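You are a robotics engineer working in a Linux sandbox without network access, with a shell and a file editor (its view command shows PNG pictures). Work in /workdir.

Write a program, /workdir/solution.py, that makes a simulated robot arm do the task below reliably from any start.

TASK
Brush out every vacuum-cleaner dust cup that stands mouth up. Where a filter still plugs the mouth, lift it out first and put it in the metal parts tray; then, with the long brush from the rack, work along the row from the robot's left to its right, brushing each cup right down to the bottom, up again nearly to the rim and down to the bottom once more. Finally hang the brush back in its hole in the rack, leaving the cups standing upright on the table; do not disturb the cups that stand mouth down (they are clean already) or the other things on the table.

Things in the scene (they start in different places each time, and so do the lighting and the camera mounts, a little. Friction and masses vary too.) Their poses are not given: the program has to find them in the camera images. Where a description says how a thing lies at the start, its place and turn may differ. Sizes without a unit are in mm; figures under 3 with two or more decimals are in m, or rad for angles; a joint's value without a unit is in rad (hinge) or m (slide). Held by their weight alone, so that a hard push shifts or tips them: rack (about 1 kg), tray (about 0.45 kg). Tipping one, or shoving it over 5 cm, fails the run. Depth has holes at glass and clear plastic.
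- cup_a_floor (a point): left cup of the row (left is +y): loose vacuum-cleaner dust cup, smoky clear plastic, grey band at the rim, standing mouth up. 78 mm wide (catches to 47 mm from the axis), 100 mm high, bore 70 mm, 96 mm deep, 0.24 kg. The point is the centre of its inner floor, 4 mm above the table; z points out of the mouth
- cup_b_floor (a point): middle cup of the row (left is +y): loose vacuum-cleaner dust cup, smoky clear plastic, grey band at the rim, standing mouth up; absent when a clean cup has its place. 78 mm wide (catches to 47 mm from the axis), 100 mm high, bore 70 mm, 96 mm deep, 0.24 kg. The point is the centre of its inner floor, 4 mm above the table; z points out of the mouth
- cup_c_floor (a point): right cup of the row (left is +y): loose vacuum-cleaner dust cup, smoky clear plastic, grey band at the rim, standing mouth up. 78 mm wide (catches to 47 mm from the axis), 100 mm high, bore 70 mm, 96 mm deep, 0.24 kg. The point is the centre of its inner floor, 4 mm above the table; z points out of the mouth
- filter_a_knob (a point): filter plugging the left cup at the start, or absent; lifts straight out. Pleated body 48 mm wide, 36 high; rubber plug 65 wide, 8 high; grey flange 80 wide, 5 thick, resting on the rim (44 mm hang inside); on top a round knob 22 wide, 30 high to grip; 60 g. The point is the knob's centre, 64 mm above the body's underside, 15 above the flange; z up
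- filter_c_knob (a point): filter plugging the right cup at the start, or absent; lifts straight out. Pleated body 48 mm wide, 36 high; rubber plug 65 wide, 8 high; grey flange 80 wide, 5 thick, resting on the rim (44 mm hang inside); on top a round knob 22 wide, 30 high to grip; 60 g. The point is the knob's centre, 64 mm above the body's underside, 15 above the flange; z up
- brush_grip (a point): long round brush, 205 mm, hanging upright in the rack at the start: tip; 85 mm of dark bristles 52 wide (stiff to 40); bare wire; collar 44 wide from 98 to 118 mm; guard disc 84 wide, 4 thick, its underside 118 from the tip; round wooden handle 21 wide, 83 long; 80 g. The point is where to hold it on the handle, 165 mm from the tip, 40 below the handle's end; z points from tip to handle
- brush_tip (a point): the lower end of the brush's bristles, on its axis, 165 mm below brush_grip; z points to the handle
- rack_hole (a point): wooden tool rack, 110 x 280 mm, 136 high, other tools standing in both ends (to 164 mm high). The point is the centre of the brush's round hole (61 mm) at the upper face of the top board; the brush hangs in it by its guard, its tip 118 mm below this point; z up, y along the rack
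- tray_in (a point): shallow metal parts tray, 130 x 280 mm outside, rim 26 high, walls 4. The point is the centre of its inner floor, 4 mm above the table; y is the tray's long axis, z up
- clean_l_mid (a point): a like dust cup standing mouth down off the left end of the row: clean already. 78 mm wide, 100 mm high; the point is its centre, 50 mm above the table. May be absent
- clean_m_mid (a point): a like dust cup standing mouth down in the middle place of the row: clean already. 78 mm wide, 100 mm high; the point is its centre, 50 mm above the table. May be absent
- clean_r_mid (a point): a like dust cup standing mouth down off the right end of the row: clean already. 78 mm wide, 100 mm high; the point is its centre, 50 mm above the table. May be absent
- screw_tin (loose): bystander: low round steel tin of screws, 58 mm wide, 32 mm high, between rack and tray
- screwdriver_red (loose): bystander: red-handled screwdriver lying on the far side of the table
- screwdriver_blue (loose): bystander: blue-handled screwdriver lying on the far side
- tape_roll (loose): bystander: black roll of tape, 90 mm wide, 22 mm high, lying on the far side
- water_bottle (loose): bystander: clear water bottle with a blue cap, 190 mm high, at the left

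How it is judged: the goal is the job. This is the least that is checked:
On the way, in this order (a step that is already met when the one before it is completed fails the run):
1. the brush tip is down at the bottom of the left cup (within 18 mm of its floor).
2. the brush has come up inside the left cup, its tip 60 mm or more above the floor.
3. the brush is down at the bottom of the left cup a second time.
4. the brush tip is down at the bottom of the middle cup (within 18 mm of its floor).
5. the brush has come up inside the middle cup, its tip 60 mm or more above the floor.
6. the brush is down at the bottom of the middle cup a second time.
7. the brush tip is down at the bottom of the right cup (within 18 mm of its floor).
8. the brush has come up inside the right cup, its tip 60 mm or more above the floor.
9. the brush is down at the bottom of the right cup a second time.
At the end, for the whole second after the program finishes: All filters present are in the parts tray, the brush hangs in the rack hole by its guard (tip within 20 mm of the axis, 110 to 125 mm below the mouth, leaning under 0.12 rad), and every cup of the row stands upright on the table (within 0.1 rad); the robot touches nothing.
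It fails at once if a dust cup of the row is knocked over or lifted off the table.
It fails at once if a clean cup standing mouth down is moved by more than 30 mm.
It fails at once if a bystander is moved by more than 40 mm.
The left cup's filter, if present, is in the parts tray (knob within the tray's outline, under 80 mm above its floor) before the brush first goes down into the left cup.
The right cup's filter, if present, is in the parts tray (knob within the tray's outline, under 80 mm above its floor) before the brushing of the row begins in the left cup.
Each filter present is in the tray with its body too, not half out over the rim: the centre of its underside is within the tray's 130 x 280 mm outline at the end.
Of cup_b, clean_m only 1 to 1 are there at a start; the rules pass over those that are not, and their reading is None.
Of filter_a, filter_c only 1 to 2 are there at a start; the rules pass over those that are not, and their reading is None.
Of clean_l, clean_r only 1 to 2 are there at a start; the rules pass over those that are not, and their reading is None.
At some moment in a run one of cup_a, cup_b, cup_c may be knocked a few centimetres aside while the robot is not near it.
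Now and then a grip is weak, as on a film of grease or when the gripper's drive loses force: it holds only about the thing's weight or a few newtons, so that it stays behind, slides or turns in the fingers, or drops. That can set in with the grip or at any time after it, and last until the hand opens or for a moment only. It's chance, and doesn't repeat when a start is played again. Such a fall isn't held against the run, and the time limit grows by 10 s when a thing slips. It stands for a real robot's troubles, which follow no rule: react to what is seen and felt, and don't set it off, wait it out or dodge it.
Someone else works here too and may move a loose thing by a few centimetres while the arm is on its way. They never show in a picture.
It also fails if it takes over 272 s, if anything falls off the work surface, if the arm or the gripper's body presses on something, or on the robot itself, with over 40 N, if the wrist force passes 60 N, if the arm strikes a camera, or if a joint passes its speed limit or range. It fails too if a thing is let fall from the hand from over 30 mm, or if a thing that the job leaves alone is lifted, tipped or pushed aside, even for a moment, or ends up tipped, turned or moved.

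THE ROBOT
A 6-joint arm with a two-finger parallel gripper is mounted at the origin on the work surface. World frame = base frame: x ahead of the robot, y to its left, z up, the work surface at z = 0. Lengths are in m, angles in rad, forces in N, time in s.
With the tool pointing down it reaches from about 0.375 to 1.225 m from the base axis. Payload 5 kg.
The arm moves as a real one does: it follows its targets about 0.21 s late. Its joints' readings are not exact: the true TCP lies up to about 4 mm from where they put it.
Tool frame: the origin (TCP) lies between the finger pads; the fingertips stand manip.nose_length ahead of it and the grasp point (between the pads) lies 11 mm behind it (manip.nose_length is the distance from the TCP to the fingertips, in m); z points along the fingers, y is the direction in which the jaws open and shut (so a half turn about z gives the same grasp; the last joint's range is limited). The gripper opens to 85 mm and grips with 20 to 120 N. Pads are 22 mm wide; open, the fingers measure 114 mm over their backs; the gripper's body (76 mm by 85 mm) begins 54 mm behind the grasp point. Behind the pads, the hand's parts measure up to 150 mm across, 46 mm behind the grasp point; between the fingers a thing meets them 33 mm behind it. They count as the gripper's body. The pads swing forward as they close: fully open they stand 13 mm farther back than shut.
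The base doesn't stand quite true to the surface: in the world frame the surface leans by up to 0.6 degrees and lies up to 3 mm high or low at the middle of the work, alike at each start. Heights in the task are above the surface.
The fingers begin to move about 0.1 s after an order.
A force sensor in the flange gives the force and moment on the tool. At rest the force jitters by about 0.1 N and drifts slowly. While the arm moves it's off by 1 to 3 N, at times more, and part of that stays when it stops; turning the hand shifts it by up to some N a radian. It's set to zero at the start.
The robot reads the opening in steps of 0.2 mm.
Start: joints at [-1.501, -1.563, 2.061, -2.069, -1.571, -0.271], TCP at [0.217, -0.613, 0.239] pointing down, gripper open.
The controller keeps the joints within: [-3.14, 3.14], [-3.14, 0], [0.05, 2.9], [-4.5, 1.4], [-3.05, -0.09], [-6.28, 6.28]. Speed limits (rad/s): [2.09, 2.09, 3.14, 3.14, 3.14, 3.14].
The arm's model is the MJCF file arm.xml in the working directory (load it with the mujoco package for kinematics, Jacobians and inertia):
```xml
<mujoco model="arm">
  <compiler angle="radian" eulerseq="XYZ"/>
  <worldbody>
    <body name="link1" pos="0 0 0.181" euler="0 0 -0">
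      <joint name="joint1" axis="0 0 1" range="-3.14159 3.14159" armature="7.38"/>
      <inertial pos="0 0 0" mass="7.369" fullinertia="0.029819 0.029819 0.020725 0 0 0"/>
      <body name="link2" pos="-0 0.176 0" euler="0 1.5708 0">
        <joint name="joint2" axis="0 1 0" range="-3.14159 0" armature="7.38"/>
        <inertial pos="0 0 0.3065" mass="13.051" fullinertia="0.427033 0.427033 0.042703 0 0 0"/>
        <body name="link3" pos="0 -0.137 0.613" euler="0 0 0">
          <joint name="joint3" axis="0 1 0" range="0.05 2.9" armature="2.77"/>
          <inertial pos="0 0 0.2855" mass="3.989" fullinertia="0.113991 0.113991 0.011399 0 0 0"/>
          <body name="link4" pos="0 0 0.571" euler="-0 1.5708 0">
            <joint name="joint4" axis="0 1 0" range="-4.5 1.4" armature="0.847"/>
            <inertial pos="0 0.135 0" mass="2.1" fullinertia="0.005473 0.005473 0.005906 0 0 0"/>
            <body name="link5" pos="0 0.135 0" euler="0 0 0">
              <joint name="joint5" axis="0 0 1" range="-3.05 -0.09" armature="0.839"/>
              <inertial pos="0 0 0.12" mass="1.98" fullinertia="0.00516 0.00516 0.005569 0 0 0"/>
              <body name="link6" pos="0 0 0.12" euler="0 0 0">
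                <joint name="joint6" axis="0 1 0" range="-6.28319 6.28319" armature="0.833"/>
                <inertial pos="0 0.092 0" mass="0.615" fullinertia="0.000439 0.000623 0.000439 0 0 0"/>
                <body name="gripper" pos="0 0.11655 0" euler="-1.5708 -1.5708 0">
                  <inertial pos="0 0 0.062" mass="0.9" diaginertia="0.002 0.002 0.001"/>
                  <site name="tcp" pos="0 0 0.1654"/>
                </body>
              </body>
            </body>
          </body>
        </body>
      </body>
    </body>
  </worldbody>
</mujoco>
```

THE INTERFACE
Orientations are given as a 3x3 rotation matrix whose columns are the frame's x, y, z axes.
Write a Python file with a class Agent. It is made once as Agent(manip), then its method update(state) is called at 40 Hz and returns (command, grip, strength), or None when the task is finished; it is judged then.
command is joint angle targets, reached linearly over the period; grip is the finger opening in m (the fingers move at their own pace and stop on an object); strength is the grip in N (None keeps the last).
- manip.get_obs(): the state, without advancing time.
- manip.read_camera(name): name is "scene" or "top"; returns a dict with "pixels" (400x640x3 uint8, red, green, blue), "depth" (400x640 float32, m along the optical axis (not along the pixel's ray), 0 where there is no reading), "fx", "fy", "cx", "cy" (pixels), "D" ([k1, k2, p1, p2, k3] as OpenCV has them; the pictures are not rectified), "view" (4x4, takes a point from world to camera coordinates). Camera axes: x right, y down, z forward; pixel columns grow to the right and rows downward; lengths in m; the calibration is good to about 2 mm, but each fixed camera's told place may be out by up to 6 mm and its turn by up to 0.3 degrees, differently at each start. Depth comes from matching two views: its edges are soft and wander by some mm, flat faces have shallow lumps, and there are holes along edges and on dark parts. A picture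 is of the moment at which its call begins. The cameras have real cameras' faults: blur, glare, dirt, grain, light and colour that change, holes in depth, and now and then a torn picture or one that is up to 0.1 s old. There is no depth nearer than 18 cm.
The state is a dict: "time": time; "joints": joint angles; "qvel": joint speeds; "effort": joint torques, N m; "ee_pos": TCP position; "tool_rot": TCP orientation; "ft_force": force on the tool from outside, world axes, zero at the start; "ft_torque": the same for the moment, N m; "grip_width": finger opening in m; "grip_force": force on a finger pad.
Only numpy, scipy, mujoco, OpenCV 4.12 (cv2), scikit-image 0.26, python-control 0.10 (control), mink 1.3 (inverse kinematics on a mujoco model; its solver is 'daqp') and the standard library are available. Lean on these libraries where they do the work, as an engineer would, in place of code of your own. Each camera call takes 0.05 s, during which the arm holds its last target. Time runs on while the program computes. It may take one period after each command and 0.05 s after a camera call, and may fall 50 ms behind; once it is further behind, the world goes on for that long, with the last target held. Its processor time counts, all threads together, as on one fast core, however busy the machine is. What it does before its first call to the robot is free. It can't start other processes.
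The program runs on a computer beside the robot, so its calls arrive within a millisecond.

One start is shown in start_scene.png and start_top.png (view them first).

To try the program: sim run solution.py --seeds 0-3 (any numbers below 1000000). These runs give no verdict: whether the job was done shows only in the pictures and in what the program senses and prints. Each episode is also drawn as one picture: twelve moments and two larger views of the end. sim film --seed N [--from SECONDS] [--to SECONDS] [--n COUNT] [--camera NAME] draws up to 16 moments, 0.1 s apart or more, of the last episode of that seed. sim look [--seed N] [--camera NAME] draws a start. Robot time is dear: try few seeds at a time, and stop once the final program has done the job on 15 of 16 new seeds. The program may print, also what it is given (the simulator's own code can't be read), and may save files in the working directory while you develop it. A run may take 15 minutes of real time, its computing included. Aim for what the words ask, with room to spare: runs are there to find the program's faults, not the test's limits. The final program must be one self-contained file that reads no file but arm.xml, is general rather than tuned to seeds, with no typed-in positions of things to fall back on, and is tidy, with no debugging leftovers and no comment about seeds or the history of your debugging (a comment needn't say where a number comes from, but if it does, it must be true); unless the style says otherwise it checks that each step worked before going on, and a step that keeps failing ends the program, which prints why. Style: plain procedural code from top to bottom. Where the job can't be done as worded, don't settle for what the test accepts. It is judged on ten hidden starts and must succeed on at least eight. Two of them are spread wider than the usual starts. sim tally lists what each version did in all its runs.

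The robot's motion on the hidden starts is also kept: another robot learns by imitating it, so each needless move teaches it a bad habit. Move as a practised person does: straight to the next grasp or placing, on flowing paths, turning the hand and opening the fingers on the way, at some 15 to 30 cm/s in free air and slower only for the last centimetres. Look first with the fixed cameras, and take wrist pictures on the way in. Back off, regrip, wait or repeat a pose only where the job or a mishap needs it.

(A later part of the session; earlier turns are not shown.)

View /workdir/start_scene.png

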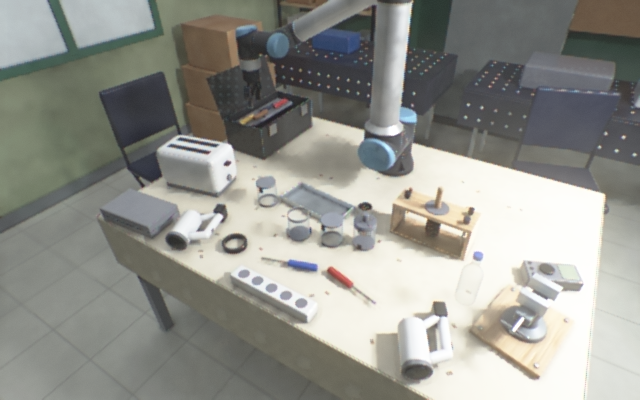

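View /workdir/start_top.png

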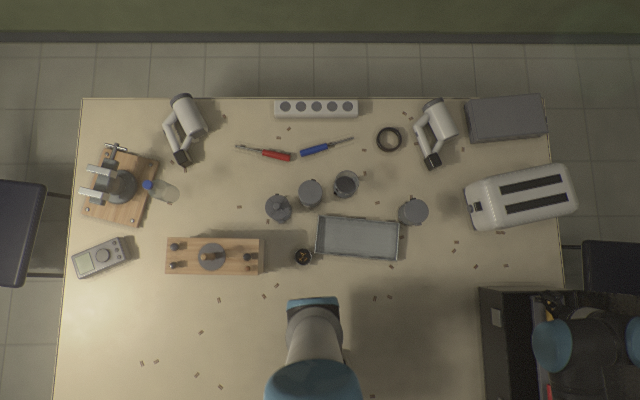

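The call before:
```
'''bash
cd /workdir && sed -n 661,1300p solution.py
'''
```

```text
    labels = cv2.connectedComponents(grown(blur(counts, 1.5) > 0.4, 3).astype(np.uint8))[1]
    sizes = np.bincount(labels.ravel(), counts.ravel())
    fits = [fit_shape(views, shape, [cloud[labels[indices_of(cloud)] == label] for cloud in clouds])
            for label in np.argsort(-sizes[1:])[:2] + 1 if sizes[label] >= 150]
    value, origin, axis = max(fits, key=lambda fit: fit[0], default=(0, None, None))
    return (origin, axis) if value > 0.3 else None


def fit_shape(views, shape, clouds):
    """Score, origin and axis of the pose of a shape that best explains one cloud of points per view."""
    points = np.vstack(clouds)
    points = points[np.linspace(0, len(points) - 1, 200).astype(int)]
    middle, patches = shape[-1, 1] / 2, []
    for view, cloud in zip(views, clouds):
        mask = np.zeros(view.hole.shape, bool)
        columns, rows = project(view.camera, cloud).round().astype(int).clip(0, np.array(mask.shape[::-1]) - 1).T
        mask[rows, columns] = True
        left, top, width, height = cv2.boundingRect(grown(mask, 12).astype(np.uint8))
        if width:
            window = np.s_[top:top + height, left:left + width]
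            patches.append((view.camera.position, view.camera.rays[window], view.depth[window], mask[window]))

    def placed(x):
        return x[:3] - middle * unit(x[3:]), unit(x[3:])

    def point_misfit(x):
        sunk = 10 * min(lowest_of(shape, *placed(x)), 0.0)
        return np.r_[distance_to(shape, *placed(x), points), sunk, 0.01 * (np.linalg.norm(x[3:]) - 1)]

    def picture_misfit(x):
        """Against the depth pictures, the shape being drawn with the same soft edges."""
        total = 0.0
        for eye, rays, depth, mask in patches:
            drawn = ray_depths(shape, *placed(x), eye, rays)
            error = depth - blur(np.minimum(drawn, -eye[2] / rays[..., 2]), 1.6)
            cost = 1 - np.exp(-(error / 0.012) ** 2)
            others = np.isfinite(drawn) & ~mask & (depth > 0)
            total += cost[mask].sum() + np.where(error < 0, 0.3 * cost, cost)[others].sum()
        return total / sum(map(len, clouds)) - 10 * min(lowest_of(shape, *placed(x)), 0.0)

    axes = [UP, -UP] + [unit(level + rise * UP) for level in circle(1.0, count=8)[0] for rise in (-0.6, 0.2, 1.2)]
    starts = [least_squares(point_misfit, np.r_[points.mean(0) - 0.012 * UP, axis], loss="cauchy", f_scale=0.004,
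                            x_scale=[0.05] * 3 + [1] * 3, max_nfev=15).x for axis in axes]
    distinct = []
    for x in sorted(starts, key=picture_misfit):
        if all(unit(x[3:]) @ unit(other[3:]) < 0.9 for other in distinct):
            distinct.append(x)
    steps = np.vstack([np.zeros(6), np.diag([0.006] * 3 + [0.12] * 3)])
    best = min((minimize(picture_misfit, x, method="Nelder-Mead", options={"initial_simplex": x + steps, "maxfev": 150})
                for x in distinct[:3]), key=lambda result: result.fun)
    return 1 - best.fun, *placed(best.x)


# ---------------------------------------------------------------- moving the arm
# A lead pose runs along the route, a list of (pose, speed); the arm is sent its smoothed trail.

def take_state(bot, state):
    position = SURFACE_TURN.T @ (state["ee_pos"] - SURFACE_ORIGIN) + bot.offset
    bot.climb = (position[2] - bot.pose[2]) / (state["time"] - bot.time) if state["time"] > bot.time else 0.0
    bot.state, bot.time = state, state["time"]
    bot.pose = pose_of(position, SURFACE_TURN.T @ state["tool_rot"], bot.lead[5])
    bot.pushes = bot.pushes[-15:] + [state["ft_force"][2]]
    if bot.held_width:
        # A firm grip's force is steady; it sags when the thing begins to slide.
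        bot.slipped |= state["grip_force"] < bot.held_force - 1.1
        if state["grip_width"] < 0.75 * bot.held_width:
            if bot.climb < -0.02:
                halt(bot)
            let_go(bot, OPEN_NARROW)
            raise Dropped


def let_go(bot, opening):
    bot.opening, bot.held_width, bot.grip, bot.rest, bot.slipped = opening, 0.0, None, None, False


def halt(bot):
    """Stop at once; a descent is braked by a target somewhat above the hand."""
    bot.route, bot.lead = [], raised(bot.pose, np.clip(-0.18 * bot.climb, 0.0, 0.025))
    bot.trail = [bot.lead - np.r_[bot.offset, 0, 0, 0]] * len(SMOOTHING)


def advance_lead(bot):
    left = PERIOD
    while bot.route and left > 0:
        goal, speed = bot.route[0]
        needed = max(gap(goal[:3], bot.lead[:3]) / speed, gap(goal[3:], bot.lead[3:]) / TURN_SPEED)
        if needed <= left:
            bot.lead, bot.route = goal, bot.route[1:]
        else:
            bot.lead = bot.lead + (goal - bot.lead) * left / needed
        left -= needed
    bot.trail = bot.trail[1:] + [bot.lead - np.r_[bot.offset, 0, 0, 0]]


def tick(bot, ahead=0.0):
    """Send one command and take in the next state."""
    bot.clock = max(bot.clock, bot.time - 4 * PERIOD)
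    while bot.clock < bot.time + ahead - PERIOD / 2:
        advance_lead(bot)
        bot.clock += PERIOD
    pose = SMOOTHING @ bot.trail
    bot.task.set_target(mink.SE3.from_rotation_and_translation(
        mink.SO3.from_matrix(SURFACE_TURN @ rotation_of(pose)), SURFACE_TURN @ pose[:3] + SURFACE_ORIGIN))
    for _ in range(2):
        bot.arm.integrate_inplace(mink.solve_ik(bot.arm, [bot.task], 1.0, "daqp", damping=1e-5), 1.0)
    take_state(bot, (yield bot.arm.q.copy(), bot.opening, GRIP_STRENGTH))


def picture(bot, world, name):
    """A view, and the hand's pose in it. The arm is led a little ahead to bridge the camera's pause."""
    yield from tick(bot, ahead=PERIOD)
    return make_view(world.cameras[name], [bot.manip.read_camera(name)]), bot.pose


def arrived(bot, tolerance):
    resting = np.ptp(bot.trail, axis=0).max() < 1e-6 and abs(bot.state["qvel"]).max() < 0.004
    close = gap(bot.pose[:3], bot.lead[:3]) < tolerance and gap(bot.pose[3:], bot.lead[3:]) < 10 * tolerance
    return not bot.route and (close or resting)


def touch_down(bot, pose, speed):
    """The route down to where the load should meet its support, and a little beyond."""
    if bot.slipped:
        return [(raised(pose, 0.03), NEAR_SPEED), (raised(pose, -0.012), WARY_SPEED)]
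    return [(raised(pose, 0.0025), speed), (raised(pose, -0.006), TOUCH_SPEED)]


def follow(bot, route, tolerance=None):
    """Run along a route; without a tolerance the next route follows on with no stop."""
    bot.route = route
    while bot.route or (tolerance and not arrived(bot, tolerance)):
        yield from tick(bot)


def feel(bot):
    """Finish the route, or stop where something pushes the hand up and give the hand's height there."""
    wary, creeping, end = bot.slipped, 0, bot.route[-1][0] if bot.route else bot.lead
    while not arrived(bot, 0.001):
        yield from tick(bot)
        creeping = creeping + 1 if abs(bot.climb) < 0.03 else 0
        if bot.pushes[-1] - np.median(bot.pushes[:-1]) > (2.5 if creeping > 4 else 9.0):
            height = bot.pose[2]
            halt(bot)
            return height
        if bot.slipped and not wary:
            wary = True
            halt(bot)
            bot.route = [(raised(end, min(0.055, bot.lead[2] - end[2])), NEAR_SPEED), (end, WARY_SPEED)]
    return None


def route_over(bot, world, goal, hang):
    """The tautest route to above the goal that keeps what hangs below the TCP clear of everything."""
    if gap(bot.lead[:2], goal[:2]) < 0.006 and gap(bot.lead[3:], goal[3:]) < 0.05:
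        return []
    count = int(gap(bot.lead[:2], goal[:2]) / 0.02) + 3
    poses = np.linspace(bot.lead, goal, count)
    poses[1:-1, :2] *= np.maximum(1, NEAREST_REACH / gap(poses[1:-1, :2], 0))[:, None]
    heights = height_map(world)
    needed = np.maximum(highest_near(heights, poses, 0.055) + hang, highest_near(heights, poses, 0.1) - 0.05) + HEADROOM
    needed[[0, -1]] = np.maximum(needed[[0, -1]], poses[[0, -1], 2])
    index = 0
    poses[0, 2] = needed[0]
    while index < count - 1:
        slopes = (needed[index + 1:] - needed[index]) / np.arange(1, count - index)
        steps = slopes.argmax() + 1
        poses[index:index + steps + 1, 2] = np.linspace(needed[index], needed[index + steps], steps + 1)
        index += steps
    return [(poses[0], STROKE_SPEED)] + [(pose, FREE_SPEED) for pose in poses[1:]]


def watch(bot, world, target, name):
    """One look on the way; tells whether the target, or the brush in the fingers, has moved."""
    view, pose = yield from picture(bot, world, name)
    cups = [cup for cup in world.cups if cup.kind != "clean" and cup is not target]
    changed = target is not None and track(world, target, view)
    if name == "top" and not bot.held_width:
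        align_hand(bot, view, pose)
    yield from tick(bot)
    for cup in cups:
        if gap(cup.xy, pose[:2]) > 0.06:
            track(world, cup, view)
    if name == "scene" and bot.grip is not None:
        yield from tick(bot)
        if see_brush_grip(view, pose, bot.grip) is not None:
            # A stale picture looks like a slip, so a second one has to show it too.
            grip = see_brush_grip(*(yield from picture(bot, world, name)), bot.grip)
            if grip is not None:
                bot.grip, bot.slipped, changed = grip, True, True
    return changed


def step_aside(bot, world, swing, hang):
    """Swing the arm out of the cameras' way and look at the whole table."""
    bearing = np.clip(np.arctan2(bot.pose[1], bot.pose[0]) + swing, -1.25, 1.0)
    height = 0.25 + hang
    aside = np.r_[turn_z(bearing) @ [0.55, 0.0, height + 0.04], bot.lead[3:] if bot.held_width else [0, 0, world.yaw]]
    yield from follow(bot, [(raised(bot.lead, max(0.0, height - bot.lead[2])), STROKE_SPEED)])
    yield from follow(bot, route_over(bot, world, aside, hang), 0.003)
    views = [make_view(camera, [bot.manip.read_camera(name) for _ in range(3)])
             for name, camera in world.cameras.items()]
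    for thing in (world.rack, world.tray, *world.cups):
        track(world, thing, views[0])
    return views


def approach(bot, world, target, plan):
    """Fly to a target and start down, looking on the way and following it if it is moved.

    plan() gives the pose just clear of the target, how far the load hangs below the TCP, and the route
    onward. Returns once the hand is past that pose, with the rest of the route still to run.
    """
    changed, wary, next_look, looks, deadline = True, False, bot.time + 0.5, 0, bot.time + 30
    while bot.time < deadline:
        if bot.slipped and not wary:
            if bot.rest is not None and gap(bot.pose[:2], bot.rest[:2]) < 0.006:
                yield from set_back(bot)
            changed, wary = True, bot.slipped
        if changed:
            entry, hang, onward = plan()
            if gap(bot.lead[:2], entry[:2]) < 0.1 and bot.lead[2] < entry[2] + 0.02 and bot.climb < -0.02:
                halt(bot)
            bot.route = route_over(bot, world, entry, hang) + [(entry, STROKE_SPEED)] + onward
        changed = False
        yield from tick(bot)
        distance = gap(bot.pose[:3], entry[:3])
        if target.missing and distance < 0.08:
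            print("a cup is not where it stood")
            halt(bot)
            yield from step_aside(bot, world, -0.8, hang)
            if target.missing:
                raise Failure("a cup is no longer to be seen")
            changed = True
        elif len(bot.route) <= len(onward) and (bot.pose[2] < entry[2] + 0.003 or arrived(bot, 0.002)):
            if wary or not bot.slipped:
                return
        elif distance < 0.42 and bot.time >= next_look - (0.3 if distance < 0.07 else 0.0):
            # Near the target the wrist hides it from the top camera, which then only serves to align the hand.
            aligning = not bot.held_width and len(bot.sightings) < 4
            if distance > 0.07 and (aligning or (distance > 0.2 and looks % 2 == 0)):
                changed = yield from watch(bot, world, target, "top")
            else:
                changed = yield from watch(bot, world, target, "scene")
            looks, next_look = looks + 1, bot.time + (0.2 if aligning and bot.sightings else 0.45)
    raise Failure(f"the hand could not get to the {target.kind}")


def close_hand(bot, width):
    """Close the fingers; tells whether they hold a thing of about this width."""
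    bot.opening, widths = 0.0, []
    while len(widths) < 9 or (np.ptp(widths[-4:]) > 0.0005 and len(widths) < 60):
        yield from tick(bot)
        widths.append(bot.state["grip_width"])
    if abs(widths[-1] / width - 1) > 0.3:
        return False
    bot.held_width, bot.held_force, bot.rest = widths[-1], bot.state["grip_force"], bot.lead
    return True


def open_hand(bot, opening):
    let_go(bot, opening)
    enough, deadline = min(opening - 0.002, bot.state["grip_width"] + 0.016), bot.time + 1.0
    while bot.state["grip_width"] < enough and bot.time < deadline:
        yield from tick(bot)


def regrip(bot, pose):
    """With the load standing by itself, loosen the fingers and close them afresh at `pose`."""
    print("the grip was slipping and is renewed")
    width, is_brush = bot.held_width, bot.grip is not None
    yield from open_hand(bot, width + 0.01)
    yield from follow(bot, [(pose, NEAR_SPEED)], 0.002)
    if not (yield from close_hand(bot, width)):
        let_go(bot, OPEN_NARROW)
        raise Dropped
    bot.grip = np.array([HANDLE_GRIP, 0.0, 0.0]) if is_brush else None


def set_back(bot):
    """Lower a slipping load back to where it has just been lifted from, and grip it afresh."""
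    rest = bot.rest
    halt(bot)
    above = max(0.0, bot.pose[2] - rest[2])
    for _ in range(8):
        yield from tick(bot)
    bot.route = [(raised(rest, above), NEAR_SPEED), (raised(rest, min(above, 0.03)), NEAR_SPEED), (rest, WARY_SPEED)]
    contact = yield from feel(bot)
    if contact is None or contact < rest[2] + 0.045:
        yield from regrip(bot, rest)


# ---------------------------------------------------------------- picking up what has fallen

def look_for(bot, world, shape, what):
    """Find a thing that has been lost: (origin, axis)."""
    near = bot.pose[:3]
    for swing in (-0.75, -0.55, 2.0):
        found = find_fallen(world, (yield from step_aside(bot, world, swing, 0.03)), shape, near)
        yield from tick(bot)
        if found:
            return found
    raise Failure(f"the {what} was lost and is not to be seen")


def grasp_pose(world, point, direction, jaw):
    """The pose with the grasp point at `point`, the fingers along `direction` and the least turn of the wrist."""
    rotations = [np.c_[np.cross(y_axis, direction), y_axis, direction] for y_axis in (jaw, -jaw)]
    poses = [pose_of(point - rotation @ GRASP_POINT, rotation, world.yaw) for rotation in rotations]
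    return min(poses, key=lambda pose: abs(pose[5] - world.yaw))


def plan_pick(world, origin, axis, holds):
    """Pose, width and opening for grasping a fallen thing by one of its holds, from any side that has room."""
    level = unit(np.cross(UP, axis)) if abs(axis[2]) < 0.97 else unit(np.cross(axis, turn_z(world.yaw)[:, 0]))
    options = []
    for roll in HAND_TURNS + (0.25, -0.25, 0.75, -0.75):
        across = Rotation.from_rotvec(roll * axis).apply(level)
        outward = np.cross(axis, across)
        for along, out, lean, width in holds:
            direction = -np.cos(lean) * axis - np.sin(lean) * outward
            pose = grasp_pose(world, origin + along * axis + out * outward, direction, axis if out else across)
            if direction[2] < -0.55 and gap(backed_off(pose, 0.28)[:2], 0) > 0.3:
                options.append((pose, width, width + 0.026))
    index, clearance = clearest(world, [(pose, opening) for pose, _, opening in options]) if options else (0, -1.0)
    if clearance < -0.008:
        raise Failure("a fallen thing lies where the hand cannot get at it")
    return options[index]


def pick_fallen(bot, world, shape, origin, axis, holds):
    """Grasp a fallen shape and ease it away along the fingers; gives the hand's pose at the grasp, or None."""
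    pose, width, bot.opening = plan_pick(world, origin, axis, holds)
    before, opening = backed_off(pose, 0.07), bot.opening
    world.strays = [origin + z * axis + radius * UP for low, high, radius in shape for z in (low, high)]
    yield from follow(bot, route_over(bot, world, backed_off(pose, 0.12), 0.04) + [(before, STROKE_SPEED)])
    world.strays = []
    bot.route = [(pose, 0.04)]
    yield from feel(bot)
    pose = bot.pose if (yield from close_hand(bot, width)) else None
    if pose is None:
        yield from open_hand(bot, opening)
    bot.rest = None
    yield from follow(bot, [(raised(bot.lead, 0.01), 0.05), (raised(before, 0.01), NEAR_SPEED)])
    return pose


# ---------------------------------------------------------------- the filters

def pull_filter(bot, world, cup):
    """Take the filter in a cup by its knob and ease it up; tells whether the fingers found it."""
    def plan():
        poses = [np.r_[cup.xy, FILTER_SEATED + KNOB_GRIP + GRASP_POINT[2], 0, 0, world.yaw + turn]
                 for turn in HAND_TURNS]
        pose = poses[clearest(world, [(each, OPEN_NARROW) for each in poses])[0]]
        return raised(pose, 0.04), 0.008, [(pose, NEAR_SPEED)]

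    bot.opening = OPEN_NARROW
    yield from approach(bot, world, cup, plan)
    cup.kind = "open"
    if (yield from feel(bot)) is None and (yield from close_hand(bot, 2 * FILTER[-1, 2])):
        yield from follow(bot, [(raised(bot.lead, 0.012), 0.06)])
        return True
    yield from open_hand(bot, OPEN_NARROW)
    return False


def stow_filter(bot, world, middle, hang, next_cup):
    """Set the held filter down in the tray; tells whether it was felt to stand upright on the tray's floor.

    `middle` is the filter's middle and `hang` the depth of its lowest point, both from the TCP.
    """
    start, opening = bot.lead, min(OPEN_WIDE, bot.held_width + 0.034)
    upright = gap(start[3:5], 0) < 0.02 and gap(middle, 0) < 0.004

    def pose_at(slot, turn):
        spin = turn_z(turn)[:2, :2]
        return np.r_[in_tray(world, slot) - spin @ middle, TRAY_FLOOR + hang, spin @ start[3:5], start[5] + turn]

    def effort(slot):
        place = in_tray(world, slot)
        crowding = max(0, NEAREST_REACH - gap(place, 0)) + sum(max(0, 0.1 - gap(slot, old)) for old in world.stowed)
        return gap(place, start[:2]) + gap(place, (next_cup or world.rack).xy) + 100 * crowding

    slots = sorted((np.array([0.0, y]) for y in span(0.075, 0.025) if abs(y) > 0.04 or not next_cup), key=effort)
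    slots = [slot for slot in slots if effort(slot) < effort(slots[0]) + 0.4]
    choices = [(slot, turn) for turn in HAND_TURNS + (-1.57,) for slot in slots]
    choices = [choice for choice in choices if gap(backed_off(pose_at(*choice), 0.28)[:2], 0) > 0.3] or choices
    slot, turn = choices[clearest(world, [(pose_at(*choice), opening) for choice in choices])[0]]

    def plan():
        pose = pose_at(slot, turn)
        return raised(pose, 0.04), hang, touch_down(bot, pose, NEAR_SPEED)

    for last in (False, True):
        yield from approach(bot, world, world.tray, plan)
        contact = yield from feel(bot)
        on_floor = contact is None or contact - hang < TRAY_FLOOR + (0.03 if bot.slipped else 0.01)
        if on_floor or last:
            break
        print("the filter met something above the tray's floor")
        yield from follow(bot, [(raised(bot.lead, 0.06), STROKE_SPEED)], 0.01)
    yield from open_hand(bot, opening)
    if not upright:
        yield from follow(bot, [(backed_off(bot.lead, 0.05), STROKE_SPEED)])
    elif on_floor:
        world.stowed.append(slot)
    return upright and on_floor


def still_plugged(bot, world, cup):
    """Rise a little and see whether a filter sits square in the cup's mouth."""
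    yield from follow(bot, [(raised(bot.lead, max(0.0, 0.19 - bot.lead[2])), STROKE_SPEED)], 0.01)
    view, _ = yield from picture(bot, world, "scene")
    flange = heights_in_disc(view, cup.xy, CUP_HEIGHT + 0.005, 0.03) - CUP_HEIGHT - 0.008
    return len(flange) > 80 and np.mean(abs(flange) < 0.012) > 0.75


def clear_filter(bot, world, cup, next_cup):
    """Bring a cup's filter into the tray, wherever it gets to on the way."""
    for _ in range(TRIES):
        try:
            if cup.kind == "plugged":
                if (yield from pull_filter(bot, world, cup)):
                    if (yield from stow_filter(bot, world, np.zeros(2), KNOB_GRIP + GRASP_POINT[2], next_cup)):
                        return
                elif (yield from still_plugged(bot, world, cup)):
                    cup.kind = "plugged"
                continue
            origin, axis = yield from look_for(bot, world, FILTER, "filter")
            if axis[2] > 0.97:
                origin, axis = origin + 0.049 * (axis - UP), UP
            ends = (np.array([origin, origin + 0.064 * axis]) - at(world.tray.xy, 0)) @ turn_z(world.tray.yaw)
            if (abs(ends[:, :2]) < TRAY_HALF - 0.01).all() and ends[:, 2].max() < 0.08 + 0.008 * (axis is UP):
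                world.stowed.append(ends[:, :2].mean(0))
                return
            grasp = yield from pick_fallen(bot, world, FILTER, origin, axis, FILTER_HOLDS)
            if grasp is not None:
                middle, hang = (origin + 0.035 * axis - grasp[:3])[:2], grasp[2] - lowest_of(FILTER, origin, axis)
                if (yield from stow_filter(bot, world, middle, hang, next_cup)):
                    return
        except Dropped:
            print("the filter slipped from the fingers")
            if (yield from still_plugged(bot, world, cup)):
                cup.kind = "plugged"
    raise Failure("a filter could not be brought into the tray")


# ---------------------------------------------------------------- the brush

def brush_pose(bot, world, tip):
    """The hand's pose that holds the brush upright with its tip at `tip`."""
    origin, axis, _ = in_fingers(bot.grip)
    rotations = [rotation_of(np.r_[0, 0, 0, 0, 0, world.yaw + turn]) @ turn_onto(axis, -UP).as_matrix()
                 for turn in (0.0, np.pi)]
    if abs(bot.grip[1]) > 0.5:  # a steeply leaning hand keeps its wrist away from the base
        rotations.sort(key=lambda rotation: rotation[:2, 2] @ tip[:2])
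    return pose_of(tip - rotations[0] @ origin, rotations[0], world.yaw)


def lower_brush(bot, world, target, mouth, bottom):
    """Bring the brush over an opening and down to the bottom; gives the tip's height at contact, or None."""
    def plan():
        pose = brush_pose(bot, world, at(target.xy, 0))
        onward = [(raised(pose, mouth - 0.012), NEAR_SPEED)] + touch_down(bot, raised(pose, bottom), STROKE_SPEED)
        return raised(pose, mouth + 0.015), pose[2], onward

    yield from approach(bot, world, target, plan)
    contact = yield from feel(bot)
    return None if contact is None else contact - brush_pose(bot, world, at(target.xy, 0))[2]


def see_brush_in_rack(bot, world):
    """Draw the hand back and see whether the brush's guard lies flat on the rack."""
    yield from follow(bot, [(backed_off(bot.lead, max(0.0, 0.265 - bot.lead[2])), STROKE_SPEED)], 0.005)
    for _ in range(2):
        view, _ = yield from picture(bot, world, "scene")
        world.brush_in_rack = best_place(guard_scorer(view), world.rack.xy, 0.01)[1] > 0.6 * world.guard_score
        if world.brush_in_rack:
            return


def take_brush(bot, world):
    """Take the brush that hangs in the rack."""
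    def plan():
        pose = np.r_[world.rack.xy, BRUSH_HUNG + HANDLE_GRIP + GRASP_POINT[2], 0, 0, world.yaw]
        return raised(pose, 0.06), 0.008, [(pose, NEAR_SPEED)]

    bot.opening = OPEN_NARROW
    yield from approach(bot, world, world.rack, plan)
    if (yield from feel(bot)) is None and (yield from close_hand(bot, 2 * BRUSH[-1, 2])):
        bot.grip, world.brush_in_rack = np.array([HANDLE_GRIP, 0.0, 0.0]), False
    else:
        yield from open_hand(bot, OPEN_NARROW)
        yield from see_brush_in_rack(bot, world)


def recover_brush(bot, world):
    """Pick up the fallen brush. One that has to be held aslant goes back to the rack, to be taken from there."""
    tip, axis = yield from look_for(bot, world, BRUSH, "brush")
    if gap(tip + 0.12 * axis, at(world.rack.xy, RACK_HEIGHT)) < 0.015 and axis[2] > 0.97:
        world.brush_in_rack = True
        return
    grasp = yield from pick_fallen(bot, world, BRUSH, tip, axis, BRUSH_HOLDS)
    if grasp is None:
        return
    held = axis @ rotation_of(grasp)
    bot.grip, bot.slipped = np.array([HANDLE_GRIP, np.arctan2(held[0], -held[2]), 0.0]), True
    if abs(bot.grip[1]) < 0.1:
        yield from follow(bot, [(backed_off(grasp, 0.13), STROKE_SPEED)])
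        return
    high = raised(bot.lead, 0.42 - bot.lead[2])
    turned = np.r_[world.rack.xy, high[2], brush_pose(bot, world, at(world.rack.xy, 0))[3:]]
    yield from follow(bot, [(high, FREE_SPEED), (turned, FREE_SPEED)], 0.01)
    yield from hang_brush(bot, world)


def brush_cup(bot, world, cup):
    """Down to the floor, up nearly to the rim and down again; tells whether all three were felt or seen."""
    floor_height = CUP_FLOOR + HANDLE_GRIP + GRASP_POINT[2]
    contact = yield from lower_brush(bot, world, cup, CUP_HEIGHT, CUP_FLOOR)
    if contact is not None and contact > 0.06:
        print("the brush met the cup's rim")
        yield from follow(bot, [(raised(bot.lead, 0.06), STROKE_SPEED)], 0.01)
        return False
    firm = not bot.slipped and contact is not None and abs(contact - CUP_FLOOR) < 0.005
    for _ in range(TRIES):
        floor = np.r_[cup.xy, floor_height, 0, 0, world.yaw]
        if not firm:
            yield from regrip(bot, floor)
        bot.rest = floor
        yield from follow(bot, [(raised(floor, STROKE_TOP - CUP_FLOOR), STROKE_SPEED)], 0.025)
        yield from watch(bot, world, cup, "scene")
        if cup.missing or gap(cup.xy, floor[:2]) > 0.025:
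            print("the cup was moved just as the brush went down")
            return False
        bot.route = touch_down(bot, brush_pose(bot, world, at(cup.xy, CUP_FLOOR)), STROKE_SPEED)
        contact = yield from feel(bot)
        firm = not bot.slipped and contact is not None and abs(contact - floor_height) < 0.005
        if firm:
            bot.rest = np.r_[cup.xy, floor[2:]]
            return True
    return False


def hang_brush(bot, world):
    """Lower the brush into the rack until its guard rests, let go, and see that it hangs there."""
    contact = yield from lower_brush(bot, world, world.rack, RACK_HEIGHT, BRUSH_HUNG)
    if contact is not None and contact > BRUSH_HUNG + (0.045 if bot.slipped else 0.012):
        print("the brush caught on the rack")
        yield from follow(bot, [(raised(bot.lead, RACK_HEIGHT + 0.06 - contact), STROKE_SPEED)], 0.01)
        return
    yield from open_hand(bot, OPEN_NARROW)
    yield from see_brush_in_rack(bot, world)


def clean_cup(bot, world, cup):
    """Brush one cup, first getting the brush from wherever it is."""
    for _ in range(TRIES):
        try:
            if not bot.held_width and not world.brush_in_rack:
                yield from recover_brush(bot, world)
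            if world.brush_in_rack:
                yield from take_brush(bot, world)
            if bot.held_width and (yield from brush_cup(bot, world, cup)):
                return
        except Dropped:
            print("the brush slipped from the fingers")
            yield from see_brush_in_rack(bot, world)
    raise Failure("a cup could not be brushed")


def put_brush_away(bot, world):
    for _ in range(TRIES):
        try:
            if not bot.held_width:
                yield from recover_brush(bot, world)
            if bot.held_width:
                yield from hang_brush(bot, world)
        except Dropped:
            print("the brush slipped from the fingers")
            yield from see_brush_in_rack(bot, world)
        if world.brush_in_rack:
            return
    raise Failure("the brush could not be hung in the rack")


# ---------------------------------------------------------------- the job

def job(bot):
    for last in (False, False, True):
        try:
            world = survey(bot)
            break
        except Failure:
            if last:
                raise
    row = [cup for cup in world.cups if cup.kind != "clean"]

    plugged = [cup for cup in row if cup.kind == "plugged"]
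    plugged.sort(key=lambda cup: gap(cup.xy, bot.pose[:2]) - gap(cup.xy, world.tray.xy))
    for cup, next_cup in zip(plugged, plugged[1:] + [None]):
        yield from clear_filter(bot, world, cup, next_cup)

    for cup in row:
        yield from clean_cup(bot, world, cup)

    yield from put_brush_away(bot, world)
    print(f"done: {len(plugged)} filter(s) in the tray, {len(row)} cups brushed, the brush hangs in the rack")


class Agent:
    def __init__(self, manip):
        self.bot = SimpleNamespace(
            manip=manip, arm=mink.Configuration(mujoco.MjModel.from_xml_path("arm.xml")),
            task=mink.FrameTask("tcp", "site", position_cost=1.0, orientation_cost=0.3),
            pose=np.zeros(6), lead=np.zeros(6), time=np.inf, clock=0.0, pushes=[],
            offset=np.zeros(3), sightings=[])  # where the top camera sees the hand, less where the joints put it
        let_go(self.bot, OPEN_WIDE)
        self.steps = None

    def update(self, state):
        try:
            if self.steps is not None:
                return self.steps.send(state)
            self.bot.arm.update(state["joints"])
            take_state(self.bot, state)
            halt(self.bot)
            self.steps = job(self.bot)
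            return next(self.steps)
        except StopIteration:
            return None
        except Failure as failure:
            print("stopped:", failure)
            return None
```

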